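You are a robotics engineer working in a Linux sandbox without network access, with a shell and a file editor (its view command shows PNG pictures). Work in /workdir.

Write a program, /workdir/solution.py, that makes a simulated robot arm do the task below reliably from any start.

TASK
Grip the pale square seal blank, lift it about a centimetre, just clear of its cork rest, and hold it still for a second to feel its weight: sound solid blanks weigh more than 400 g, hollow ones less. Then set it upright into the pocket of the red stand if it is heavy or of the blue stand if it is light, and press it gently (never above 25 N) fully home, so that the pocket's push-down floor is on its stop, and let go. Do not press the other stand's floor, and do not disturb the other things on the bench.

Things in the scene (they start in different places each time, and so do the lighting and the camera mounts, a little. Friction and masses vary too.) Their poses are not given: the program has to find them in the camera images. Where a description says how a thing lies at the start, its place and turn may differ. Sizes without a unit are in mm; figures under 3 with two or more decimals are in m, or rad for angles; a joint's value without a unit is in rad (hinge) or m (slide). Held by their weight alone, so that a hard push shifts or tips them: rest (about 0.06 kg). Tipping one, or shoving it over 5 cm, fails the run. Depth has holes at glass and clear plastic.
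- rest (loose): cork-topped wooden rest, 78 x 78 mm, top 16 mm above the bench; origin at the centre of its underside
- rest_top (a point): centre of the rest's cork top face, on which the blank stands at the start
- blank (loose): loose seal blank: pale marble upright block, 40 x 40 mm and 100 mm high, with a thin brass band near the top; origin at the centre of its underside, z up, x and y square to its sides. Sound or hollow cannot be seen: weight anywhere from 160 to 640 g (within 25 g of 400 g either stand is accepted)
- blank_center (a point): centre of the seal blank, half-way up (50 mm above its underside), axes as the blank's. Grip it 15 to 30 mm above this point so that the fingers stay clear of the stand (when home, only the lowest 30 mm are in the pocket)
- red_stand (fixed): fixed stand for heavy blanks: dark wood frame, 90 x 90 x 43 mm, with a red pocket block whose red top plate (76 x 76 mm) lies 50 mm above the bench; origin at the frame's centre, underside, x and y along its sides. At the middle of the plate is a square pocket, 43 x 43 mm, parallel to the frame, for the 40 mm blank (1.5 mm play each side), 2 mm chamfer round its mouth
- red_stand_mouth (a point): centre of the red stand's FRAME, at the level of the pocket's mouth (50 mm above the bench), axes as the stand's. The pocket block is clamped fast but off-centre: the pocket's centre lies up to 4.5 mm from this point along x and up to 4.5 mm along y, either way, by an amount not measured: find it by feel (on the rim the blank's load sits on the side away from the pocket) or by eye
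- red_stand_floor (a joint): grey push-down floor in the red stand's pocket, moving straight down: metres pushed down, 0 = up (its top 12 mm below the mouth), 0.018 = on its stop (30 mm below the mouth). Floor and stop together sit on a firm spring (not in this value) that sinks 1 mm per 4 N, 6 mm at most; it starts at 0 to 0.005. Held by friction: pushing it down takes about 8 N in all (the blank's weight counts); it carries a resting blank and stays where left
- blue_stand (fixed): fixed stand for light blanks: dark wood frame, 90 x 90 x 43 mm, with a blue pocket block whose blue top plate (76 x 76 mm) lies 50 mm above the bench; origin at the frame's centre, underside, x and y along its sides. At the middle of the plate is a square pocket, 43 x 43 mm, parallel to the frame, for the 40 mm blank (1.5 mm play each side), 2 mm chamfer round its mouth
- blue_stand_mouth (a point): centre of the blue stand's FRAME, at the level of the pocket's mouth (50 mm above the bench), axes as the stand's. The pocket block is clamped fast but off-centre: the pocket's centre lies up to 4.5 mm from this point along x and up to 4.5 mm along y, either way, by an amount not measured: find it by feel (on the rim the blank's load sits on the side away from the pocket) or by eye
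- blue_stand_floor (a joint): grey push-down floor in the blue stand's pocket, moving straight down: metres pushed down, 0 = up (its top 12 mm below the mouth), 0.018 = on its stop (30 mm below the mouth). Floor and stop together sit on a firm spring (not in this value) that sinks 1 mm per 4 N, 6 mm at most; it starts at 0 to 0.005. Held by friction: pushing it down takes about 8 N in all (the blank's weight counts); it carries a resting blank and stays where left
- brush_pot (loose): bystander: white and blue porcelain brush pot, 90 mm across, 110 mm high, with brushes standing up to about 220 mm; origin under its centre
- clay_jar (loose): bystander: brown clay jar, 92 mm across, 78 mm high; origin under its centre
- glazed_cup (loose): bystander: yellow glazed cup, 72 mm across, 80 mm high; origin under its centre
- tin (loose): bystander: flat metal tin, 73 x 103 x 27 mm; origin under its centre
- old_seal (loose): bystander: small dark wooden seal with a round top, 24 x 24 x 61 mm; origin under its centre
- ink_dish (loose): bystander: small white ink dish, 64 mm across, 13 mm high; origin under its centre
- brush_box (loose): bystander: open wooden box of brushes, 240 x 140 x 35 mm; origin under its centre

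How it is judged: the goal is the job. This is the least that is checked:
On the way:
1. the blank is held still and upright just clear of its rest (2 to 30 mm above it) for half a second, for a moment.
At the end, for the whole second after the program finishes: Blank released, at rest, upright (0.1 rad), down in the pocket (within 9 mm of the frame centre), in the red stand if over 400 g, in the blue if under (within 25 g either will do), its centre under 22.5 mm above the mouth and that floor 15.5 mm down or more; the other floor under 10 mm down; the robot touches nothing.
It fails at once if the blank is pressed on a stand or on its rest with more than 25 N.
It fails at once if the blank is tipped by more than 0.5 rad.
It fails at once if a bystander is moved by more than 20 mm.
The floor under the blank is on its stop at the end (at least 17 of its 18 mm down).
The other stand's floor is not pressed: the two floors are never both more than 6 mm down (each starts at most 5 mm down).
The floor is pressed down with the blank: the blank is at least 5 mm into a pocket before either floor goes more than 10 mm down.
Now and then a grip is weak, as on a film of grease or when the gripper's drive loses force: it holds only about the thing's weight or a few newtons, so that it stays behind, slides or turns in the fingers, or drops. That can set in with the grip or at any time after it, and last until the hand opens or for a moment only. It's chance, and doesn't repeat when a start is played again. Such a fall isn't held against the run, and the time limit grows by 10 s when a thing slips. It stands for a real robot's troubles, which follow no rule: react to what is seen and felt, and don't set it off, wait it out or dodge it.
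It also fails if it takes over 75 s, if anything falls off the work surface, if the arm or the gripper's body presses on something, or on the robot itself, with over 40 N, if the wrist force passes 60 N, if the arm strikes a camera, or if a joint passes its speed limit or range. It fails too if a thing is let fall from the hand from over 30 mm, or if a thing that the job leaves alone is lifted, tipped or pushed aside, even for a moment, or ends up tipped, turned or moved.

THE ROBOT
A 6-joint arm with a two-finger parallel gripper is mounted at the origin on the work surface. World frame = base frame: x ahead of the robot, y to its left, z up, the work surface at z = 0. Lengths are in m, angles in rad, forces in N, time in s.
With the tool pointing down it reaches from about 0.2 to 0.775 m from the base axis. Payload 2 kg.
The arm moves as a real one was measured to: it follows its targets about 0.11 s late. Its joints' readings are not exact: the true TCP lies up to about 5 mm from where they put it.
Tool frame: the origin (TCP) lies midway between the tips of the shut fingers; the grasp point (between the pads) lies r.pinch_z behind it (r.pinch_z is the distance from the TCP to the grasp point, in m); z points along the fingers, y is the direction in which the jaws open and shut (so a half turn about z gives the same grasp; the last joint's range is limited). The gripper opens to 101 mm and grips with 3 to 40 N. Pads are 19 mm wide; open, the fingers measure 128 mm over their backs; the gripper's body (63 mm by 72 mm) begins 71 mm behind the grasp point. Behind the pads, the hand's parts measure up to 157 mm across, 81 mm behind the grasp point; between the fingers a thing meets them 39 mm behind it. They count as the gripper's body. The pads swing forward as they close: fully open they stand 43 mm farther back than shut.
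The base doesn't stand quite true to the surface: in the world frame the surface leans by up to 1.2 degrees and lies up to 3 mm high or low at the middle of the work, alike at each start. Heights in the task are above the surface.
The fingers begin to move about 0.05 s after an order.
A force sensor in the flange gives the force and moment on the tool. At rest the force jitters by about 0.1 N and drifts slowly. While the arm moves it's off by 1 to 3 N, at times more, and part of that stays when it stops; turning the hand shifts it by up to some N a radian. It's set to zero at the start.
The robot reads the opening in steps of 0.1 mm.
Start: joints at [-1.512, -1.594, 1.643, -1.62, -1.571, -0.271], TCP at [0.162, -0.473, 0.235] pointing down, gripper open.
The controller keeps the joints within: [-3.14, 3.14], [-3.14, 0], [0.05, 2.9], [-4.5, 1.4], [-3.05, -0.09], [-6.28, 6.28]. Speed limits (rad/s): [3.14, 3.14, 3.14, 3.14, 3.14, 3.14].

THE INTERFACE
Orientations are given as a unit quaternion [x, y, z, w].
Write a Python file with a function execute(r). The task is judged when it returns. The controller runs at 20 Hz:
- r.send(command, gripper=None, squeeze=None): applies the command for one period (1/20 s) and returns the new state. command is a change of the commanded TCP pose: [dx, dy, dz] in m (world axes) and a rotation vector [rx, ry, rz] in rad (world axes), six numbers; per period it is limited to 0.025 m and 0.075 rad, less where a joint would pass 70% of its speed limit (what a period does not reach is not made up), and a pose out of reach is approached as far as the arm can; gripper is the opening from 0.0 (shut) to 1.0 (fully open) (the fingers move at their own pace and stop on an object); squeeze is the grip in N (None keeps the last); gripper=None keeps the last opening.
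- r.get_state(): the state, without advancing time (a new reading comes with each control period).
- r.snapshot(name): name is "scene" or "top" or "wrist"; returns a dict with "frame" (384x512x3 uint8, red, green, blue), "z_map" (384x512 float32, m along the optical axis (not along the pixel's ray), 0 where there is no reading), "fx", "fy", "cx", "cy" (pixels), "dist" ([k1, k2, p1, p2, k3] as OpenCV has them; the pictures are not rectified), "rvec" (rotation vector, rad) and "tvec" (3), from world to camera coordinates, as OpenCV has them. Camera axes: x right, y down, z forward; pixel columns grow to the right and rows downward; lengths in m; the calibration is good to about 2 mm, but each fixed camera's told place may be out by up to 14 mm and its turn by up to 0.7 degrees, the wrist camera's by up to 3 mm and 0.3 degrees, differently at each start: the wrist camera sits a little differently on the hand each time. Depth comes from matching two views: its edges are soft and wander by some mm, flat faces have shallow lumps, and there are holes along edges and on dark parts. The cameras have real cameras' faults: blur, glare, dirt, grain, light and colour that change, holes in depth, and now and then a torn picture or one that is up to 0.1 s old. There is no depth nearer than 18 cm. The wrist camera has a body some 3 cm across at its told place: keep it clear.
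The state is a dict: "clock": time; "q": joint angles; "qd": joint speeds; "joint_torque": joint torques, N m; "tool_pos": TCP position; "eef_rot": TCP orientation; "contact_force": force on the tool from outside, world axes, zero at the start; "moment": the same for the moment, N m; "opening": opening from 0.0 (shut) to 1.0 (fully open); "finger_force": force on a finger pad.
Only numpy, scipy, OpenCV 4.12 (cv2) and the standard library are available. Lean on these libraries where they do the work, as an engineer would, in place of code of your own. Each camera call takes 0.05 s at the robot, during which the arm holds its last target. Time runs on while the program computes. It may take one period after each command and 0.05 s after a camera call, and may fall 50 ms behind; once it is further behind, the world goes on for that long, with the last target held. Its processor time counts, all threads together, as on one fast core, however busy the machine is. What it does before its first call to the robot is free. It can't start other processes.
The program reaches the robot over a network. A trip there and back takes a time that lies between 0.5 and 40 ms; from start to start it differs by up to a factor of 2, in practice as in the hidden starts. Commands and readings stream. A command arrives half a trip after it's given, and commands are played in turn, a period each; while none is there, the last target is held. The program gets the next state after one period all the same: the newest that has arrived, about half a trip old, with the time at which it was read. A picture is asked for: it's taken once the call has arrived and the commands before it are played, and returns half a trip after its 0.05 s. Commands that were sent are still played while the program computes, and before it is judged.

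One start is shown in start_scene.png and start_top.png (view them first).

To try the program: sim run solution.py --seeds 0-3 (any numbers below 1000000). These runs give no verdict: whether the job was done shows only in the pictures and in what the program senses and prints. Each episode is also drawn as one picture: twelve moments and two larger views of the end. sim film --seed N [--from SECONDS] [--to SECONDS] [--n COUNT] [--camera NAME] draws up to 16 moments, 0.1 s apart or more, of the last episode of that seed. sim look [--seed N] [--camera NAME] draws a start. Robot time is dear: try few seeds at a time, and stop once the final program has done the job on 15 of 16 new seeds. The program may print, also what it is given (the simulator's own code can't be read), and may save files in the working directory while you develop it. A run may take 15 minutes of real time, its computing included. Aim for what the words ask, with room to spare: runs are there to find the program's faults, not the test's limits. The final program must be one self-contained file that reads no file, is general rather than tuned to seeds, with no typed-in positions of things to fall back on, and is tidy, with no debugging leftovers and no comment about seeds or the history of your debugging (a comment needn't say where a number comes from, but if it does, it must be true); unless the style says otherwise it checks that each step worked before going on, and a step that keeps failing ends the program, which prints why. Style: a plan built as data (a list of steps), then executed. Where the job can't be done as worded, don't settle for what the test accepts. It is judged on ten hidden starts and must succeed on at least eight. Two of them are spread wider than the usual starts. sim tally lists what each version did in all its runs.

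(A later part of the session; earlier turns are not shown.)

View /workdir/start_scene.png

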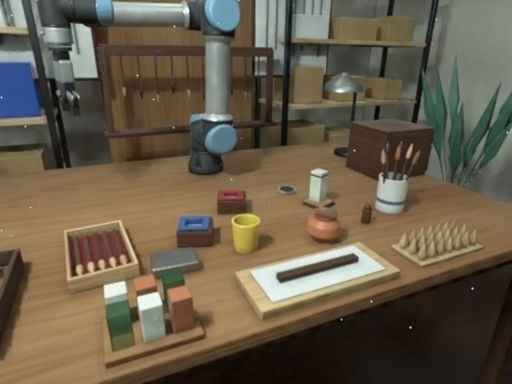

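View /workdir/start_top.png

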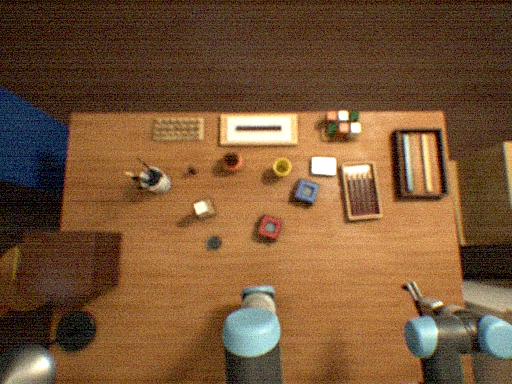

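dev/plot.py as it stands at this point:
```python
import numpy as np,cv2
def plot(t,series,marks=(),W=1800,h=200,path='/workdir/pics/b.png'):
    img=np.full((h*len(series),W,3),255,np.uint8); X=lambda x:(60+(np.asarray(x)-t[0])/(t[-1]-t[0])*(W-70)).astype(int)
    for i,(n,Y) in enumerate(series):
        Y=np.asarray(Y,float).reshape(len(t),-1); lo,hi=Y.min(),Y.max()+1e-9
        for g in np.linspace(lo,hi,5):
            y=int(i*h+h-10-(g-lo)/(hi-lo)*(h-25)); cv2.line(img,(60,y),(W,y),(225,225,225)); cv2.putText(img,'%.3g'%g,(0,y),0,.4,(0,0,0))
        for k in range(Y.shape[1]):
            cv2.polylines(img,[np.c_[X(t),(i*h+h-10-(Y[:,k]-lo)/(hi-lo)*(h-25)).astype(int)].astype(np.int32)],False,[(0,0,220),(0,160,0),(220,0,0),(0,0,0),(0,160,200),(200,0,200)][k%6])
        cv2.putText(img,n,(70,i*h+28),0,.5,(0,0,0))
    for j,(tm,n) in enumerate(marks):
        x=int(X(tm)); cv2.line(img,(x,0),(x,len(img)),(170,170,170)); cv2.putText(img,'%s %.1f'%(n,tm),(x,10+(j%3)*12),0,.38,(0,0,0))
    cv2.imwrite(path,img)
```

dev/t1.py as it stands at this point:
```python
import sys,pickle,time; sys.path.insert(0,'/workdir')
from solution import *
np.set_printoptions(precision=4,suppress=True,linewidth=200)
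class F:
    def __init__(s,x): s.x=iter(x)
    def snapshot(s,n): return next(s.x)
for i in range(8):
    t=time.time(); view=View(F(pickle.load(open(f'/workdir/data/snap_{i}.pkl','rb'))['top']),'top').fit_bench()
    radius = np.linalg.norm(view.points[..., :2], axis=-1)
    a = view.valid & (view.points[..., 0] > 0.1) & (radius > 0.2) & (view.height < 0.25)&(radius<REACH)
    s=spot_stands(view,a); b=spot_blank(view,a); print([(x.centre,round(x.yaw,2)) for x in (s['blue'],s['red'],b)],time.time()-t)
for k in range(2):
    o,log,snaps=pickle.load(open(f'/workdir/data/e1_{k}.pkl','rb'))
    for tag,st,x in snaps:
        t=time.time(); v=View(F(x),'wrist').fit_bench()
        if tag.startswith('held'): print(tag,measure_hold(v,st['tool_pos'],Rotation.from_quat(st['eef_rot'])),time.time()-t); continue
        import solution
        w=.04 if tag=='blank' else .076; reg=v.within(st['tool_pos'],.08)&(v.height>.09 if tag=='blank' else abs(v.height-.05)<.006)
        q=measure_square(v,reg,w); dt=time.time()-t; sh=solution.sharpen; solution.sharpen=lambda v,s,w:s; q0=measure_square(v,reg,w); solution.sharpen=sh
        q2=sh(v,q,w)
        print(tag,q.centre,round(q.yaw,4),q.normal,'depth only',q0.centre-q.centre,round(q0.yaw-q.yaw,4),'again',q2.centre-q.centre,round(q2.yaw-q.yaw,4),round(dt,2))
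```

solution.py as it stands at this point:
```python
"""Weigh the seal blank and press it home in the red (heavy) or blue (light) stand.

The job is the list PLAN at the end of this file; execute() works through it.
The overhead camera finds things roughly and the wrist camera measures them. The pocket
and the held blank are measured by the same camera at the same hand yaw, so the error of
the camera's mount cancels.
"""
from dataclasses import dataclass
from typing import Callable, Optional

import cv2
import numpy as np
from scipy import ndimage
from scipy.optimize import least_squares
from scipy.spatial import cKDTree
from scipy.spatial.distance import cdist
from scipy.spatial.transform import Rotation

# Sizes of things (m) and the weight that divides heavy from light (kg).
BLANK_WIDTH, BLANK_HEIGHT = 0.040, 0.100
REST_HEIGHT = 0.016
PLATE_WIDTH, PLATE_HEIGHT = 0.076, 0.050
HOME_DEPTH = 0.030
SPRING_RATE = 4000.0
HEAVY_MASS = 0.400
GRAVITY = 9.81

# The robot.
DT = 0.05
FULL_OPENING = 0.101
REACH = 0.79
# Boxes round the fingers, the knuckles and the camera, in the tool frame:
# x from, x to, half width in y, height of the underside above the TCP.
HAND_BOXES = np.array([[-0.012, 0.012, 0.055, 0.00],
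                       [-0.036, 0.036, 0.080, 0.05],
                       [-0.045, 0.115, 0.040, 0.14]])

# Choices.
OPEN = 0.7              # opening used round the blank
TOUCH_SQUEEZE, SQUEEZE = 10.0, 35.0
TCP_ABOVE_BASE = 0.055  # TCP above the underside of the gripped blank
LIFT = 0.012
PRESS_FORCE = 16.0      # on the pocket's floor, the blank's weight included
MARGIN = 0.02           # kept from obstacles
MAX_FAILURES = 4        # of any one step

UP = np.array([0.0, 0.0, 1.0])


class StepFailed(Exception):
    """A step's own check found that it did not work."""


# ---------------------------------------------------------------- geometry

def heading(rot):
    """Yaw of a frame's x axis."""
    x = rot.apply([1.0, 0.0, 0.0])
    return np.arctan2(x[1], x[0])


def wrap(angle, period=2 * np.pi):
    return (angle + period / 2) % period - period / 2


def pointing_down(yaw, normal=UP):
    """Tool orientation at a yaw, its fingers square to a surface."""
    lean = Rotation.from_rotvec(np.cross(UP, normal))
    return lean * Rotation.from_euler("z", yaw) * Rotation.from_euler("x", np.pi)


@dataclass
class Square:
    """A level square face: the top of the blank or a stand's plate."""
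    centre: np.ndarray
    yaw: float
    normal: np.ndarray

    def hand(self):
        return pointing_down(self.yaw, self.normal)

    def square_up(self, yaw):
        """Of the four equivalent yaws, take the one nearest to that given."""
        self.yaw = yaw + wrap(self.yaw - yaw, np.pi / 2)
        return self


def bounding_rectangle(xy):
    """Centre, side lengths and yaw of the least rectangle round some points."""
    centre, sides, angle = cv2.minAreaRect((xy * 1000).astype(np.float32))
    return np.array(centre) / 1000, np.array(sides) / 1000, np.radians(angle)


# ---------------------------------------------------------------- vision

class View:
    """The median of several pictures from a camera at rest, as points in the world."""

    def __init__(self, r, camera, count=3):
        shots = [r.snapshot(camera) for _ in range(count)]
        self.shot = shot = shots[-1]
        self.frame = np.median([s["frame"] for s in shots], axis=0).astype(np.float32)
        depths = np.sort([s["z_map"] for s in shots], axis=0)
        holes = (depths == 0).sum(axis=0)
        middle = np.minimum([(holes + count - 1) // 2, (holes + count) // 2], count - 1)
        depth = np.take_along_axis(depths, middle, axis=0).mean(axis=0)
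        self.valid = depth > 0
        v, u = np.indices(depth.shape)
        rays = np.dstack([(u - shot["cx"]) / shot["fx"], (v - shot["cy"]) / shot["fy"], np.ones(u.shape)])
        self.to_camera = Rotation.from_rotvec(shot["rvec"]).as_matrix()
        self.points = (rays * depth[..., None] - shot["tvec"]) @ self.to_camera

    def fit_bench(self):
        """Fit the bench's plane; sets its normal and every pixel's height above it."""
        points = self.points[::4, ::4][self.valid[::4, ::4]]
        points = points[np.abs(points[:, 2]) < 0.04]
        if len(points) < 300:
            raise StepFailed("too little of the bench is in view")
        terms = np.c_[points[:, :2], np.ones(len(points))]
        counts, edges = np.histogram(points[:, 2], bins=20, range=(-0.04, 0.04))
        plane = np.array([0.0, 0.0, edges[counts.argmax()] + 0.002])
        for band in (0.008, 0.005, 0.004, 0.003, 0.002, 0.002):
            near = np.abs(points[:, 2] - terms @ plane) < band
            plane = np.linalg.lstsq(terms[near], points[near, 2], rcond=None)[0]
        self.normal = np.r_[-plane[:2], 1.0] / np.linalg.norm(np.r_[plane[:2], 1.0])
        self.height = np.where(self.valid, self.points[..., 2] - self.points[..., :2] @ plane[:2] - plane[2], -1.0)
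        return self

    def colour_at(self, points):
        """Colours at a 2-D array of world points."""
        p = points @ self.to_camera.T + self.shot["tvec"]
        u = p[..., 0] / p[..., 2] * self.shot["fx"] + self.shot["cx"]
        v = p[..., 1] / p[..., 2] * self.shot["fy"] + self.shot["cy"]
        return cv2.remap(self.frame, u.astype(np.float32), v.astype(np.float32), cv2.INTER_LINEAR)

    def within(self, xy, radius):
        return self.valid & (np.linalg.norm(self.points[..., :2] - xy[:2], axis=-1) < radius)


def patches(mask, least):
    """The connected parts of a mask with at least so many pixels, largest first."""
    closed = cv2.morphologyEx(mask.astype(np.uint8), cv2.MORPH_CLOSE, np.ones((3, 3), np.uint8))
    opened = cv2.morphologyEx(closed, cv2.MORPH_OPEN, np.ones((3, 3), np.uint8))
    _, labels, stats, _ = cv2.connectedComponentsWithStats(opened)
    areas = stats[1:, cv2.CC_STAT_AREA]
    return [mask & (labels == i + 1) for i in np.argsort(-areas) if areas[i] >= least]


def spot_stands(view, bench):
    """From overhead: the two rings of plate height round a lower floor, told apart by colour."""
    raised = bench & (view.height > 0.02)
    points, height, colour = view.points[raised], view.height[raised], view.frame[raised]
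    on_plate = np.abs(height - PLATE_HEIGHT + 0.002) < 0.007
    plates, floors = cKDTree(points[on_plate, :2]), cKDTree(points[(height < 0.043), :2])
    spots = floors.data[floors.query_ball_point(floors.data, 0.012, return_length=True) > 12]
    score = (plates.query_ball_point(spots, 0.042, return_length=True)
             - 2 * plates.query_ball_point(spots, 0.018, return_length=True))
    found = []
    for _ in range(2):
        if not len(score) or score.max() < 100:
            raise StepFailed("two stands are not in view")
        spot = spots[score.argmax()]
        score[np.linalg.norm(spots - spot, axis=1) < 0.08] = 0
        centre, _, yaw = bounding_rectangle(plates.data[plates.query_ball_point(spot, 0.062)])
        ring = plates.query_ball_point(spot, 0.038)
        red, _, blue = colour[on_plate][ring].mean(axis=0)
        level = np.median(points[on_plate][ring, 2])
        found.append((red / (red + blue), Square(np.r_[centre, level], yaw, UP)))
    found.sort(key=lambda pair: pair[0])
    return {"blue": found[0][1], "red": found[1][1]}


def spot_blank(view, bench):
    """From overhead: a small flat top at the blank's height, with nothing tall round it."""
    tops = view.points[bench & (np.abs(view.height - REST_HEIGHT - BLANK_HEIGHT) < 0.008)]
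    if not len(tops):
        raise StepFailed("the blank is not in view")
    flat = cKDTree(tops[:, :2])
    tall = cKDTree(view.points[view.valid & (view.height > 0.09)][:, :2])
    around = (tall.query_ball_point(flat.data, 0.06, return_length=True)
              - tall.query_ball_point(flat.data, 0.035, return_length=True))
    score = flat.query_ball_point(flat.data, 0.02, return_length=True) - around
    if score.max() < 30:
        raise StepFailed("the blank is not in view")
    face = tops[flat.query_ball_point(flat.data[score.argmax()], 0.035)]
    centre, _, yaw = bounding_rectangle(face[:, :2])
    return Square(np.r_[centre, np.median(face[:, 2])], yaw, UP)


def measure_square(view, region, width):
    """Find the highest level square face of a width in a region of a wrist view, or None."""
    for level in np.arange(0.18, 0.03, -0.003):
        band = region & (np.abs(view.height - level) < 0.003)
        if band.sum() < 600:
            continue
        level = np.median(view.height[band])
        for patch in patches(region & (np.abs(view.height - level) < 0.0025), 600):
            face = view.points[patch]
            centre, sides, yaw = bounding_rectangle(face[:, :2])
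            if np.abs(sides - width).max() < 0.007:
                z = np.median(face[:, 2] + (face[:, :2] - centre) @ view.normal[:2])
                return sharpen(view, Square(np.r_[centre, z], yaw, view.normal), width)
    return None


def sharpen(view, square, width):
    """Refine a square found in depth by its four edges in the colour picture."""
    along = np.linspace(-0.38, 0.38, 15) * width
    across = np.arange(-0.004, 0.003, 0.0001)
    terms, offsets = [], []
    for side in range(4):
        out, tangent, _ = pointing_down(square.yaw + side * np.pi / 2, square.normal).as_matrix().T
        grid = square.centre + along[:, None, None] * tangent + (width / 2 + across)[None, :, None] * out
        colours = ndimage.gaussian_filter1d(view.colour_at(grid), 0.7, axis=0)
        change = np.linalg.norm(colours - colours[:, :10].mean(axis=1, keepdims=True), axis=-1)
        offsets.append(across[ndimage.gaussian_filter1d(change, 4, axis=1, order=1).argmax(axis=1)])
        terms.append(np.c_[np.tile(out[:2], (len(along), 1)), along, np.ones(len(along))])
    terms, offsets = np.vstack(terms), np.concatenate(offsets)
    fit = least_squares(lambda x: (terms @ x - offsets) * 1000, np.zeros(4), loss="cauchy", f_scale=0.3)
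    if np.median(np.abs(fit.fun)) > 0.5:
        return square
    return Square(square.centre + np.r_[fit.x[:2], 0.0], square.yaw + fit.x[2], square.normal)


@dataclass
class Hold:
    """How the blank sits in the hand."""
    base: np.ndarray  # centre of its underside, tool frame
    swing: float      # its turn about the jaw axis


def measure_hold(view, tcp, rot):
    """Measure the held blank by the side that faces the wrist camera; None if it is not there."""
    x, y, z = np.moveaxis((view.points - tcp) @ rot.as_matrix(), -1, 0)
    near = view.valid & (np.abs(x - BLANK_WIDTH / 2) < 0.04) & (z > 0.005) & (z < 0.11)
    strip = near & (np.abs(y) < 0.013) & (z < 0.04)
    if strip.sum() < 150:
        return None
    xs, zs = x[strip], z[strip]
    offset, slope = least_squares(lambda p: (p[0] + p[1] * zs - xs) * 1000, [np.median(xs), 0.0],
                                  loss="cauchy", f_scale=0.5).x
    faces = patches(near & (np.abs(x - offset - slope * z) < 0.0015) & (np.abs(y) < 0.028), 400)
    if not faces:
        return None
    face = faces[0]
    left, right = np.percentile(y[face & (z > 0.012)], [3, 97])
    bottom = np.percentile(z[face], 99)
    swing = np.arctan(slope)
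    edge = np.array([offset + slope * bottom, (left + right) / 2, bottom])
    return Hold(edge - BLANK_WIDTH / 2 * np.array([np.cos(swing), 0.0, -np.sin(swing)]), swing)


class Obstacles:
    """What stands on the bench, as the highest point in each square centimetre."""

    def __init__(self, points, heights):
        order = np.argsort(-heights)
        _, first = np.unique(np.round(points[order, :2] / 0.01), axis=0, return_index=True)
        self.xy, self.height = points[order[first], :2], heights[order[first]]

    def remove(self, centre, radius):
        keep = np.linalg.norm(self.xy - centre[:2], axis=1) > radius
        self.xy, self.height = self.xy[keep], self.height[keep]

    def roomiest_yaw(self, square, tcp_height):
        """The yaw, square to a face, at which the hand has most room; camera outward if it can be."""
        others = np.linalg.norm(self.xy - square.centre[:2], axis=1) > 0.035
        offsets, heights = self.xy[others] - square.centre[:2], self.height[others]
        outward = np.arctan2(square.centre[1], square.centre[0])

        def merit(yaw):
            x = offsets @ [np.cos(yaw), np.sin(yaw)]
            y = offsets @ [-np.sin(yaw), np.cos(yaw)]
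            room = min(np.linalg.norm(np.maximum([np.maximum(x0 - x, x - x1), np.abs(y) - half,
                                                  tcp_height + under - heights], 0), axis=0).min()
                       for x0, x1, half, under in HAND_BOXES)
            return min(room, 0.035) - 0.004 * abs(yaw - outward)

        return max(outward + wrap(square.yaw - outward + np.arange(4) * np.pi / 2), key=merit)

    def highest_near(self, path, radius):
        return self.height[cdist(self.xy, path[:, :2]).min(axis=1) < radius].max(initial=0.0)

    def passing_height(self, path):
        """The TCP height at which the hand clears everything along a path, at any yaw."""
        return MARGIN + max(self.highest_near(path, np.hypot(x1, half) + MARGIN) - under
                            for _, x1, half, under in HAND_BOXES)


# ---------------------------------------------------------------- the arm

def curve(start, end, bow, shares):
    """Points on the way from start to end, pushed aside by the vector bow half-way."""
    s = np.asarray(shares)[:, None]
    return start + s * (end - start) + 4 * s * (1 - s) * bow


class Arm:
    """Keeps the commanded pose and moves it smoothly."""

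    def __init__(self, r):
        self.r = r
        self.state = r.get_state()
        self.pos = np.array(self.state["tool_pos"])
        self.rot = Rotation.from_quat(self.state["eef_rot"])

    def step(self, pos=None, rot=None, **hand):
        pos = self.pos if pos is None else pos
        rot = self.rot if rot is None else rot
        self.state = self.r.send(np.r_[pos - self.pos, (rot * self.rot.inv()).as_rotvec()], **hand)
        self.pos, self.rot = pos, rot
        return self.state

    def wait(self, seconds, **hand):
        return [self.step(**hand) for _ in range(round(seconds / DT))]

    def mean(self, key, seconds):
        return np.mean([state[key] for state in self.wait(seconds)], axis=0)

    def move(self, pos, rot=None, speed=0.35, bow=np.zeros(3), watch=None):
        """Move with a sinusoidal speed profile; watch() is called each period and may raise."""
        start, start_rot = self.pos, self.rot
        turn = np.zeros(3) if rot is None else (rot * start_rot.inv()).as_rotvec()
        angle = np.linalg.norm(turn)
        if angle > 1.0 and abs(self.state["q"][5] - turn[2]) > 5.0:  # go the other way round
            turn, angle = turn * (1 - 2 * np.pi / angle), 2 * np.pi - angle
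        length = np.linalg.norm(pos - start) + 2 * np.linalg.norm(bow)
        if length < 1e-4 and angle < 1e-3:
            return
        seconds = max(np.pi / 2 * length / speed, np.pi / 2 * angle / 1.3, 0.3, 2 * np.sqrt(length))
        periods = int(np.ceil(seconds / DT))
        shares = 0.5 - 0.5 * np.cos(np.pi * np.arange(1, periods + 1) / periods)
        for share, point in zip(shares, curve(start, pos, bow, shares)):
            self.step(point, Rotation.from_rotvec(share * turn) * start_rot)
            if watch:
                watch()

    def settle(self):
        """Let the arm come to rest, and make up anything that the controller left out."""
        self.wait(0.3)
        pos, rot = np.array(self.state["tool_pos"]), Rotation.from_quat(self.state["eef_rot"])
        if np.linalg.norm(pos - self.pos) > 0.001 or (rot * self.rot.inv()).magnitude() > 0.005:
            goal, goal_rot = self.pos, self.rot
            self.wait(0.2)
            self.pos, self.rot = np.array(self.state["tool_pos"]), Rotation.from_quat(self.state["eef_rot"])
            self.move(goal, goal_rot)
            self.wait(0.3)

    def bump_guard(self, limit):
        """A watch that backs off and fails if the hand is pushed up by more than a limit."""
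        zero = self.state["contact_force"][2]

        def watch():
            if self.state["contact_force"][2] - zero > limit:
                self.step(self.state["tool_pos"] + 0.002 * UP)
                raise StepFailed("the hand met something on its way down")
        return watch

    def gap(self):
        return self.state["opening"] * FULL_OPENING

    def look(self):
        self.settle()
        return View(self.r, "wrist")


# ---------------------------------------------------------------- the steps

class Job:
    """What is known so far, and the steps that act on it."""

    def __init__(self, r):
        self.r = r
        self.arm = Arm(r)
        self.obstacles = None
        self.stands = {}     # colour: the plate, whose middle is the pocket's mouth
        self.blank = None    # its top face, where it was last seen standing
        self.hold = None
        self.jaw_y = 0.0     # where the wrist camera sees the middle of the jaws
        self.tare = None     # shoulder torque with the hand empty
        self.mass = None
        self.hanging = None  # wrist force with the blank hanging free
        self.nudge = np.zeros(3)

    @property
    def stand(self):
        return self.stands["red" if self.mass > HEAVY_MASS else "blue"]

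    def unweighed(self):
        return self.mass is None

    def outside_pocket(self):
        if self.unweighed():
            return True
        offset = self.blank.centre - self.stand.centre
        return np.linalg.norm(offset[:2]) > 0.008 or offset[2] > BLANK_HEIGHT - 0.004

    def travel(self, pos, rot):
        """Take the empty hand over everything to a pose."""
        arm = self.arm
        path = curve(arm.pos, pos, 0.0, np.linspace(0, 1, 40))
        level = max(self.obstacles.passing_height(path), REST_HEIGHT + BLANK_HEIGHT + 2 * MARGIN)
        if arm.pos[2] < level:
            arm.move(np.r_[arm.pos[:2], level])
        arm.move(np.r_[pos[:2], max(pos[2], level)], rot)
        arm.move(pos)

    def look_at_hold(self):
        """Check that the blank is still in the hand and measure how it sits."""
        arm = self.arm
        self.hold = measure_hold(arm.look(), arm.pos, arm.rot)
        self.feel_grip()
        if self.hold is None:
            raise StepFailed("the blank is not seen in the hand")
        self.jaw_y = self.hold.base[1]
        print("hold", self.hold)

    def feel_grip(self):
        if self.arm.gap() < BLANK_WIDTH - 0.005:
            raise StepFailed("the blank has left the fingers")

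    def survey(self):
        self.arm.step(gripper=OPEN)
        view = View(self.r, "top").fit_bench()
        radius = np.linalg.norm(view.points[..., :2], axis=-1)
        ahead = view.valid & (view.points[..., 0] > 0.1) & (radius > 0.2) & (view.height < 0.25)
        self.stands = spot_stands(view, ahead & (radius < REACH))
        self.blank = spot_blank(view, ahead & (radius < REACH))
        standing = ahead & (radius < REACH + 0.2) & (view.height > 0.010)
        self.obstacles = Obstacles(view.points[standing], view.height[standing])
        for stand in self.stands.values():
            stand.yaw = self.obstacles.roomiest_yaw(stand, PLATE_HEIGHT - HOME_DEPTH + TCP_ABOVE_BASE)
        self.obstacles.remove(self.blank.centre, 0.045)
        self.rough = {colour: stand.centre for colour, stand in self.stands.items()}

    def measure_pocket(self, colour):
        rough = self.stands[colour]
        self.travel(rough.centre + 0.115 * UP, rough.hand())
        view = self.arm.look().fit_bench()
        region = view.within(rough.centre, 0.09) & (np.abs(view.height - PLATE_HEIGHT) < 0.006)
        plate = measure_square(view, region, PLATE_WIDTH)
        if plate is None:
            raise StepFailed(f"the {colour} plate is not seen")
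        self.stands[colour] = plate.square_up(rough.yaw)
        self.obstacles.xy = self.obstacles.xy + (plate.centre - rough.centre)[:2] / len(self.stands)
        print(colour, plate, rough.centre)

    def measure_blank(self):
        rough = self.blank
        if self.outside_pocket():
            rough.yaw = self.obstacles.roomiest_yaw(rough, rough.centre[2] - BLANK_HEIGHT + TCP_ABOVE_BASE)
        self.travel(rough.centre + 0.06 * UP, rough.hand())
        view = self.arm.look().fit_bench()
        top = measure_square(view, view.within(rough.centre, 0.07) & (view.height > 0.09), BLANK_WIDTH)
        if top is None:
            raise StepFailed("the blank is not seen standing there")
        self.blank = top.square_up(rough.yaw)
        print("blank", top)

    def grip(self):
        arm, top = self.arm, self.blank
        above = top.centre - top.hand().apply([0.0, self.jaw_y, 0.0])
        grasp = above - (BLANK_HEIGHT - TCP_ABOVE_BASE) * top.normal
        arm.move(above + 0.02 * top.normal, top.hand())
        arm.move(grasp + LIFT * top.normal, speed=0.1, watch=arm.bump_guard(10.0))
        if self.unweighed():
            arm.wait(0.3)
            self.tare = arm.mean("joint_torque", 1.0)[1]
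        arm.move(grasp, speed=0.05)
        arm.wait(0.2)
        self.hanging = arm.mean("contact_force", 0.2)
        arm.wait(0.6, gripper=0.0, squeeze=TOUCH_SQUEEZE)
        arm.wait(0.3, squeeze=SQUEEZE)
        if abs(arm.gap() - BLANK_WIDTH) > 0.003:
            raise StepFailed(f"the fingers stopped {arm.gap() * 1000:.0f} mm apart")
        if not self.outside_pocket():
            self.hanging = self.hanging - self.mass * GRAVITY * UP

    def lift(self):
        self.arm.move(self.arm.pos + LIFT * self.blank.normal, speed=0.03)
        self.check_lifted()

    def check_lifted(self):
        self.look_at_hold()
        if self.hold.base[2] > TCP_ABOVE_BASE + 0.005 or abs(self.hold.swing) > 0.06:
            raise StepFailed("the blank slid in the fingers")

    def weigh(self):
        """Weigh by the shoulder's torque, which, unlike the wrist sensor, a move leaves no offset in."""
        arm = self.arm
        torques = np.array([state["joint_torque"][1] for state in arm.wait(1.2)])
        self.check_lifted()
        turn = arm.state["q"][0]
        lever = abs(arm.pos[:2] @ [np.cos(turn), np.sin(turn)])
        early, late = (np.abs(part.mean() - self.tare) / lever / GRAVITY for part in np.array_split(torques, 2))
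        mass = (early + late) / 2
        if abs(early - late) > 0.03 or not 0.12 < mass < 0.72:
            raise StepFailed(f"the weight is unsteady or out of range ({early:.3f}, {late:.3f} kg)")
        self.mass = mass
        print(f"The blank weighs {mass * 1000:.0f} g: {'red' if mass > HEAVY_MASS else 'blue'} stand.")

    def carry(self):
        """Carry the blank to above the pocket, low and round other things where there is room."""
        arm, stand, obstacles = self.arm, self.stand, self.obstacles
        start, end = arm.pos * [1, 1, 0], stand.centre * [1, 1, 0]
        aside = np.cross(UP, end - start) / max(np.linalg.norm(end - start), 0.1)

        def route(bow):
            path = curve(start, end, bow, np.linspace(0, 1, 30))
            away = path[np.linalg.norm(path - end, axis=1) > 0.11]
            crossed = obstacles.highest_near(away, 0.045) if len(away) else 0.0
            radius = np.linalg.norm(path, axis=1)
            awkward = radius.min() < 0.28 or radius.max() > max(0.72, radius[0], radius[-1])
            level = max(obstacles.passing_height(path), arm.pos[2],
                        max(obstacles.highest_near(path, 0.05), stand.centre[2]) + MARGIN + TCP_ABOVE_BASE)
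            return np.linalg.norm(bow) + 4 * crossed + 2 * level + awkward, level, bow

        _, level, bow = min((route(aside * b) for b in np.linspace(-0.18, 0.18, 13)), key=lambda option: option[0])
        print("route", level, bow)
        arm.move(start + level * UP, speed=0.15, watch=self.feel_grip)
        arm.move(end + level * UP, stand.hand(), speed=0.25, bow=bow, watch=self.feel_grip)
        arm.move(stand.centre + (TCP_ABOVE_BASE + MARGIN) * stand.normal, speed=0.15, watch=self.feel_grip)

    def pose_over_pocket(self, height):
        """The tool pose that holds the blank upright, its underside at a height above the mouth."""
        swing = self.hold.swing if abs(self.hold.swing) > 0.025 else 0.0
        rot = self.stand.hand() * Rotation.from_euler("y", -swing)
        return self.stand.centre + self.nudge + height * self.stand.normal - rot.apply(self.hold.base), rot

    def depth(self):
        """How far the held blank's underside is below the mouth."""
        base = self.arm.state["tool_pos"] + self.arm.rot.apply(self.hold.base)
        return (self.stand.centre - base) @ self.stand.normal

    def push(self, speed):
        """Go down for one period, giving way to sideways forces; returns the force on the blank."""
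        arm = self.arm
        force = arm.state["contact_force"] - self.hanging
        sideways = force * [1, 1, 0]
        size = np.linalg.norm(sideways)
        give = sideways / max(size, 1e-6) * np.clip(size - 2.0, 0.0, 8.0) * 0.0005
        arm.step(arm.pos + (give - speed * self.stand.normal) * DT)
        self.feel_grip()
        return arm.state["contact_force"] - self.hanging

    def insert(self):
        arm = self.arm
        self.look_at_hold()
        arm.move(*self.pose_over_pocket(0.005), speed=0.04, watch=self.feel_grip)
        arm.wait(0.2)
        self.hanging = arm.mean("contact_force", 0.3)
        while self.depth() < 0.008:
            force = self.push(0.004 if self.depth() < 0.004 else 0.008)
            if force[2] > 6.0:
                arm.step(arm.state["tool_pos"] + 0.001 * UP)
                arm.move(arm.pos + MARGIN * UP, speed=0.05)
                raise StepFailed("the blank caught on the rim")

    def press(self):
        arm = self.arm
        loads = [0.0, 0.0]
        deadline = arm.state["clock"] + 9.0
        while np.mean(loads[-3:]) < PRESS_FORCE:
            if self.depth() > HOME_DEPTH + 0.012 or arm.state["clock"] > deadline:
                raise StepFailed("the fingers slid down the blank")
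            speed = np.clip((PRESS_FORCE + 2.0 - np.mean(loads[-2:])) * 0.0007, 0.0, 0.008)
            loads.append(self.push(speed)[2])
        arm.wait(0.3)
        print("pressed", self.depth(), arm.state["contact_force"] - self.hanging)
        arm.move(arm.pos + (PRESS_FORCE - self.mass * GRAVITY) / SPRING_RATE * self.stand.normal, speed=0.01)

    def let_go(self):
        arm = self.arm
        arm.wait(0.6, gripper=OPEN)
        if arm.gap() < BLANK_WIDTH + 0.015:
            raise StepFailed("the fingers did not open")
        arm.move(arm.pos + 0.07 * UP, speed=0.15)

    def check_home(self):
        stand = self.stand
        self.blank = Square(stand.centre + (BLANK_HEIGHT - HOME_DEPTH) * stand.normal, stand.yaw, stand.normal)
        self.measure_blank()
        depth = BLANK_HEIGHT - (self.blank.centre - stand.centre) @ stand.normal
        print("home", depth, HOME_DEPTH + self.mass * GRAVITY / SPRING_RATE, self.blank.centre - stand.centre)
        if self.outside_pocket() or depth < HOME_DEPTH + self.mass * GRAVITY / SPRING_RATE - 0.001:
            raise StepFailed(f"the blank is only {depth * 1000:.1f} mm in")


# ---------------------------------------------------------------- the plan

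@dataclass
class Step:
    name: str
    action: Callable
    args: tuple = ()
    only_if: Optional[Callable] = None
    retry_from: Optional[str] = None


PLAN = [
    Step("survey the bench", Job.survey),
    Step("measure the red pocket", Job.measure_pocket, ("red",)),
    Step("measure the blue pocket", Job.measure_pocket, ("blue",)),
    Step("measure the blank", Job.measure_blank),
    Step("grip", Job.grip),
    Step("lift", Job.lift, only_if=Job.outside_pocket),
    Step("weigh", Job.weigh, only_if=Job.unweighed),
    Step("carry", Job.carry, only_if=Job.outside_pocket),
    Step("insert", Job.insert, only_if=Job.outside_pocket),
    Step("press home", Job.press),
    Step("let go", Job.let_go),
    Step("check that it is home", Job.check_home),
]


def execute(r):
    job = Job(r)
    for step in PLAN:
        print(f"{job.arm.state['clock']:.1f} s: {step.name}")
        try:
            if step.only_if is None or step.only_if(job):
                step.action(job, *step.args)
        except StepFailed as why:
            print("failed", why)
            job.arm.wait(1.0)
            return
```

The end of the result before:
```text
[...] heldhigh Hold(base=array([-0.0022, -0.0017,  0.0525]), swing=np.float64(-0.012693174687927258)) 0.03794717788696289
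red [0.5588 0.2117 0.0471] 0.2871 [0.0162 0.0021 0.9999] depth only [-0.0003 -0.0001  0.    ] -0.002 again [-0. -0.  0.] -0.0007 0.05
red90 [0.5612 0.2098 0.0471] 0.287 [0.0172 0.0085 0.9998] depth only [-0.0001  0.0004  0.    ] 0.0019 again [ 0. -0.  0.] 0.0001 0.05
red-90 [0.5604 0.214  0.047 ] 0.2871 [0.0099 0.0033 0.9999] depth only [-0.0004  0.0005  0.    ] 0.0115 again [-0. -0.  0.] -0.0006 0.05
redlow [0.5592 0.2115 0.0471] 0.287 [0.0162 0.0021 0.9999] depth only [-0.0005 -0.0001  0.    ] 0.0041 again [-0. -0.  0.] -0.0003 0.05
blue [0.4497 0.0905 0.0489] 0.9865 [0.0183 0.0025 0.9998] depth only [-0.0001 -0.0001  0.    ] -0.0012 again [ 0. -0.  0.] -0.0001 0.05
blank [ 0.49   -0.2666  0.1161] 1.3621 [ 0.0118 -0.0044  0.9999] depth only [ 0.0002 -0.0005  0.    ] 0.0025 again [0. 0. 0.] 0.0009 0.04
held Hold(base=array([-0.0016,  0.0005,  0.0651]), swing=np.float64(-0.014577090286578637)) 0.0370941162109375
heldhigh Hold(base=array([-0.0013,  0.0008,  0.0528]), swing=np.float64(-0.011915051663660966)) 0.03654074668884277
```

```bash
cd /workdir; cat > dev/t2.py <<'E'
exec(open('/workdir/dev/t1.py').read().split('for i in range(8)')[0])
for k in range(2):
    o,log,snaps=pickle.load(open(f'/workdir/data/e1_{k}.pkl','rb'))
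    for tag,st,s in snaps:
        if not tag.startswith('held'): continue
        v=View(F(s),'wrist'); rot=Rotation.from_quat(st['eef_rot'])
        x, y, z = np.moveaxis((v.points - st['tool_pos']) @ rot.as_matrix(), -1, 0)
        print(tag)
        for r in range(146,163):
            m=v.valid[r]&(abs(y[r])<.013); X,Z=np.median(x[r][m]),np.median(z[r][m]); print(r,m.sum(),'%.1f %.1f  zray %.1f'%(X*1e3,Z*1e3,(-.1737+(Z+.1737)*(.095-.018)/(.095-X))*1e3))
E
python3 dev/t2.py
```

```text
held
146 41 20.3 64.5  zray 71.9
147 41 19.7 64.5  zray 69.7
148 41 19.0 64.4  zray 67.6
149 41 18.4 64.4  zray 65.5
150 41 17.7 64.4  zray 63.5
151 41 17.0 64.6  zray 61.5
152 41 16.4 64.3  zray 59.5
153 41 15.7 64.4  zray 57.5
154 41 15.3 63.6  zray 55.5
155 42 15.9 59.7  zray 53.7
156 43 17.2 54.1  zray 51.8
157 43 17.8 50.4  zray 49.9
158 43 17.9 48.5  zray 48.1
159 44 17.8 46.9  zray 46.3
160 44 17.9 44.8  zray 44.5
161 44 17.8 43.2  zray 42.7
162 44 17.9 41.4  zray 41.0
heldhigh
146 31 -4.7 144.3  zray 71.9
147 31 -5.6 144.4  zray 69.8
148 31 -6.5 144.4  zray 67.6
149 31 -7.4 144.3  zray 65.5
150 31 -8.2 144.3  zray 63.5
151 31 -9.1 144.1  zray 61.5
152 31 -10.0 144.2  zray 59.5
153 31 -10.6 143.5  zray 57.5
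154 31 -9.6 137.7  zray 55.5
155 31 -1.7 111.9  zray 53.7
156 39 13.9 63.8  zray 51.8
157 43 17.4 51.8  zray 50.0
158 43 17.7 48.9  zray 48.1
159 44 17.8 46.7  zray 46.3
160 44 17.9 44.8  zray 44.5
161 44 17.9 43.2  zray 42.8
162 45 17.9 41.2  zray 41.0
held
146 41 20.3 64.5  zray 72.0
147 41 19.6 64.5  zray 69.8
148 41 19.0 64.5  zray 67.7
149 41 18.3 64.6  zray 65.6
150 41 17.7 64.6  zray 63.5
151 41 17.0 64.7  zray 61.5
152 41 16.5 64.1  zray 59.5
153 42 16.7 61.3  zray 57.5
154 43 18.0 55.5  zray 55.6
155 43 18.5 52.1  zray 53.7
156 44 18.7 49.9  zray 51.8
157 44 18.7 47.9  zray 49.9
158 44 18.7 46.2  zray 48.1
159 44 18.7 44.3  zray 46.3
160 45 18.7 42.5  zray 44.5
161 45 18.7 40.9  zray 42.8
162 45 18.8 38.9  zray 41.0
heldhigh
146 31 -4.7 144.3  zray 71.9
147 31 -5.5 144.0  zray 69.8
148 31 -6.4 144.3  zray 67.6
149 31 -7.3 144.1  zray 65.6
150 31 -8.2 144.3  zray 63.5
151 31 -9.0 144.0  zray 61.5
152 31 -9.1 141.5  zray 59.5
153 31 -3.3 121.5  zray 57.5
154 40 12.1 73.1  zray 55.6
155 43 17.1 56.3  zray 53.7
156 43 18.5 50.4  zray 51.8
157 44 18.6 48.1  zray 49.9
158 44 18.7 46.0  zray 48.1
159 44 18.7 44.3  zray 46.3
160 45 18.8 42.4  zray 44.5
161 45 18.8 40.6  zray 42.8
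162 45 18.8 38.8  zray 41.0
```

```bash
cd /workdir; python3 - <<'E'
s=open('solution.py').read()
a=s.index("def measure_hold"); b=s.index("class Obstacles")
s=s[:a]+'''def measure_hold(view, tcp, rot):
    """Measure the held blank by the side that faces the wrist camera; None if it is not there."""
    x, y, z = np.moveaxis((view.points - tcp) @ rot.as_matrix(), -1, 0)
    strip = view.valid & (np.abs(y) < 0.013) & (z > 0.005)
    upper = strip & (z < 0.04) & (np.abs(x - BLANK_WIDTH / 2) < 0.04)
    if upper.sum() < 150:
        return None
    xs, zs = x[upper], z[upper]
    offset, slope = least_squares(lambda p: (p[0] + p[1] * zs - xs) * 1000, [np.median(xs), 0.0],
                                  loss="cauchy", f_scale=0.5).x

    # Follow the side down, row by row, to where the depth leaves its plane.
    eye_x, _, eye_z = rot.inv().apply(view.eye - tcp)
    rows = [v for v in range(np.flatnonzero(upper.sum(axis=1) > 5).min(initial=200) + 3, 60, -1) if strip[v].sum() > 5]
    row_x, row_z = np.array([[np.median(x[v, strip[v]]), np.median(z[v, strip[v]])] for v in rows]).T
    ray = (row_x - eye_x) / (row_z - eye_z)
    plane_z = (offset - eye_x + ray * eye_z) / (ray - slope)
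    behind = row_z - plane_z
    edge = np.argmax(np.abs(behind) > 0.0025)
    if behind[edge] < 0:  # it stands on something
        bottom = row_z[edge]
    else:                 # the edge is half-way through the blurred step in depth
        blur = slice(max(edge - 1, 0), edge + 4)
        step = np.maximum.accumulate(behind[blur])
        bottom = np.interp(step[-1] / 2, step, plane_z[blur])

    face = view.valid & (np.abs(x - offset - slope * z) < 0.0015) & (np.abs(y) < 0.028) & (z > 0.012) & (z < bottom - 0.003)
    if face.sum() < 300:
        return None
    middle = np.percentile(y[face], [3, 97]).mean()
    swing = np.arctan(slope)
    lower_edge = np.array([offset + slope * bottom, middle, bottom])
    return Hold(lower_edge - BLANK_WIDTH / 2 * np.array([np.cos(swing), 0.0, -np.sin(swing)]), swing)


'''+s[b:]
s=s.replace('''        self.points = (rays''','''        self.eye = -shot["tvec"] @ self.to_camera
        self.points = (rays''')
open('solution.py','w').write(s)
E
python3 dev/t1.py | grep held; cat > dev/go.sh <<'E'
cd /workdir; cat solution.py dev/rec.py > dev/s.py; sim run dev/s.py --seeds $1
E
cat > dev/pl.py <<'E'
import sys,pickle,numpy as np; from plot import plot
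log,shots,marks=pickle.load(open(f'/workdir/data/run{sys.argv[1]}.pkl','rb'))
a,b=(float(sys.argv[2]),float(sys.argv[3])) if len(sys.argv)>2 else (0,999)
log=[l for l in log if a<=l['clock']<=b]; g=lambda n:np.array([l[n] for l in log]); t=g('clock')
F=g('contact_force')
plot(t,[('Fxy',F[:,:2]-F[0,:2]),('Fz',F[:,2]),('M',g('moment')),('tau2',g('joint_torque')[:,1]),('z',g('tool_pos')[:,2]),('xy',g('tool_pos')[:,:2]-g('tool_pos')[-1,:2]),('open',g('opening')),('ff',g('finger_force'))],[(c,m.split(': ')[-1][:14]) for c,m in marks if a<=c<=b],h=140)
E
bash dev/go.sh 2-3
```

```text
held Hold(base=array([-0.0024, -0.0017,  0.0536]), swing=np.float64(-0.015526787332805063)) 0.04112887382507324
heldhigh Hold(base=array([-0.0022, -0.0017,  0.0534]), swing=np.float64(-0.012693174687927258)) 0.03966522216796875
held Hold(base=array([-0.0015,  0.0007,  0.0545]), swing=np.float64(-0.014577090286578637)) 0.03933358192443848
heldhigh Hold(base=array([-0.0013,  0.0008,  0.0542]), swing=np.float64(-0.011915051663660966)) 0.0392763614654541
seed 2: ran (32.85 s, 0.45 s of it while the program computed)
  peaks (forces smoothed over 0.04 s; joint_speed as a share of its limit): {'wrist_N': 11.71, 'joint_speed': 0.35}
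  printed:
    0.0 s: survey the bench
    0.1 s: measure the red pocket
    red Square(centre=array([0.4415, 0.2743, 0.0471]), yaw=np.float64(1.0459998548517841), normal=array([0.0116, 0.0086, 0.9999])) [0.46   0.2789 0.0564]
    5.3 s: measure the blue pocket
    blue Square(centre=array([ 0.481 , -0.2209,  0.0495]), yaw=np.float64(-0.41039595958375524), normal=array([0.0133, 0.0025, 0.9999])) [ 0.4954 -0.2217  0.0573]
    8.1 s: measure the blank
    blank Square(centre=array([ 0.4704, -0.0895,  0.1148]), yaw=np.float64(-0.008618591076514748), normal=array([0.0133, 0.0041, 0.9999]))
    9.4 s: grip
    13.9 s: lift
    hold Hold(base=array([-0.0003,  0.0001,  0.055 ]), swing=np.float64(0.0028090385719978872))
    14.9 s: weigh
    hold Hold(base=array([-0.0002,  0.0002,  0.0541]), swing=np.float64(0.0033486838434823554))
    The blank weighs 534 g: red stand.
    16.6 s: carry
    route 0.1301296966612206 [-0. -0.  0.]
    20.0 s: insert
    hold Hold(base=array([-0.0001,  0.    ,  0.0545]), swing=np.float64(0.004634991150462936))
    24.5 s: press home
    pressed 0.033742783508376055 [-2.4262 -0.6315 16.6811]
    29.1 s: let go
    30.4 s: check that it is home
    blank Square(centre=array([0.4425, 0.275 , 0.1156]), yaw=np.float64(1.0448527839956447), normal=array([0.0116, 0.0087, 0.9999]))
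    home 0.031465166112890505 0.03131010744449069 [0.001  0.0007 0.0685]
    log 1
seed 3: ran (30.07 s, 0.41 s of it while the program computed)
  peaks (forces smoothed over 0.04 s; joint_speed as a share of its limit): {'wrist_N': 14.1, 'joint_speed': 0.22}
  printed:
    0.0 s: survey the bench
    0.1 s: measure the red pocket
    red Square(centre=array([ 0.6445, -0.1937,  0.0491]), yaw=np.float64(-0.39632490026453976), normal=array([ 0.0131, -0.0014,  0.9999])) [ 0.6506 -0.2024  0.0549]
    4.2 s: measure the blue pocket
    blue Square(centre=array([0.5917, 0.0093, 0.0486]), yaw=np.float64(0.02972312141125752), normal=array([0.0152, 0.0009, 0.9999])) [0.5908 0.0003 0.0523]
    5.6 s: measure the blank
    blank Square(centre=array([0.539 , 0.2521, 0.1135]), yaw=np.float64(-0.10493878277727986), normal=array([0.0156, 0.0038, 0.9999]))
    7.3 s: grip
    11.7 s: lift
    hold Hold(base=array([0.    , 0.0003, 0.0538]), swing=np.float64(-0.004386595161003161))
    12.7 s: weigh
    hold Hold(base=array([-0.0001,  0.0002,  0.054 ]), swing=np.float64(-0.007284888872797623))
    The blank weighs 311 g: blue stand.
    14.4 s: carry
    route 0.1286825589803543 [ 0.  0. -0.]
    17.0 s: insert
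    hold Hold(base=array([0.   , 0.   , 0.054]), swing=np.float64(-0.0035136727961683593))
    21.6 s: press home
    pressed 0.033497964564272856 [-3.2943  1.1723 16.6627]
    26.2 s: let go
    27.6 s: check that it is home
    blank Square(centre=array([0.5927, 0.0099, 0.1176]), yaw=np.float64(0.031860663971043784), normal=array([0.0155, 0.001 , 0.9999]))
    home 0.03100685131066047 0.03076258490052174 [0.001  0.0006 0.069 ]
    log 0
seed 2 drawn, picture: /workdir/pics/film_12_2.png
seed 3 drawn, picture: /workdir/pics/film_12_3.png
2 run
```

```bash
cd /workdir/dev; python3 pl.py 1 9 33
```

View /workdir/pics/b.png

View /workdir/pics/film_12_2.png

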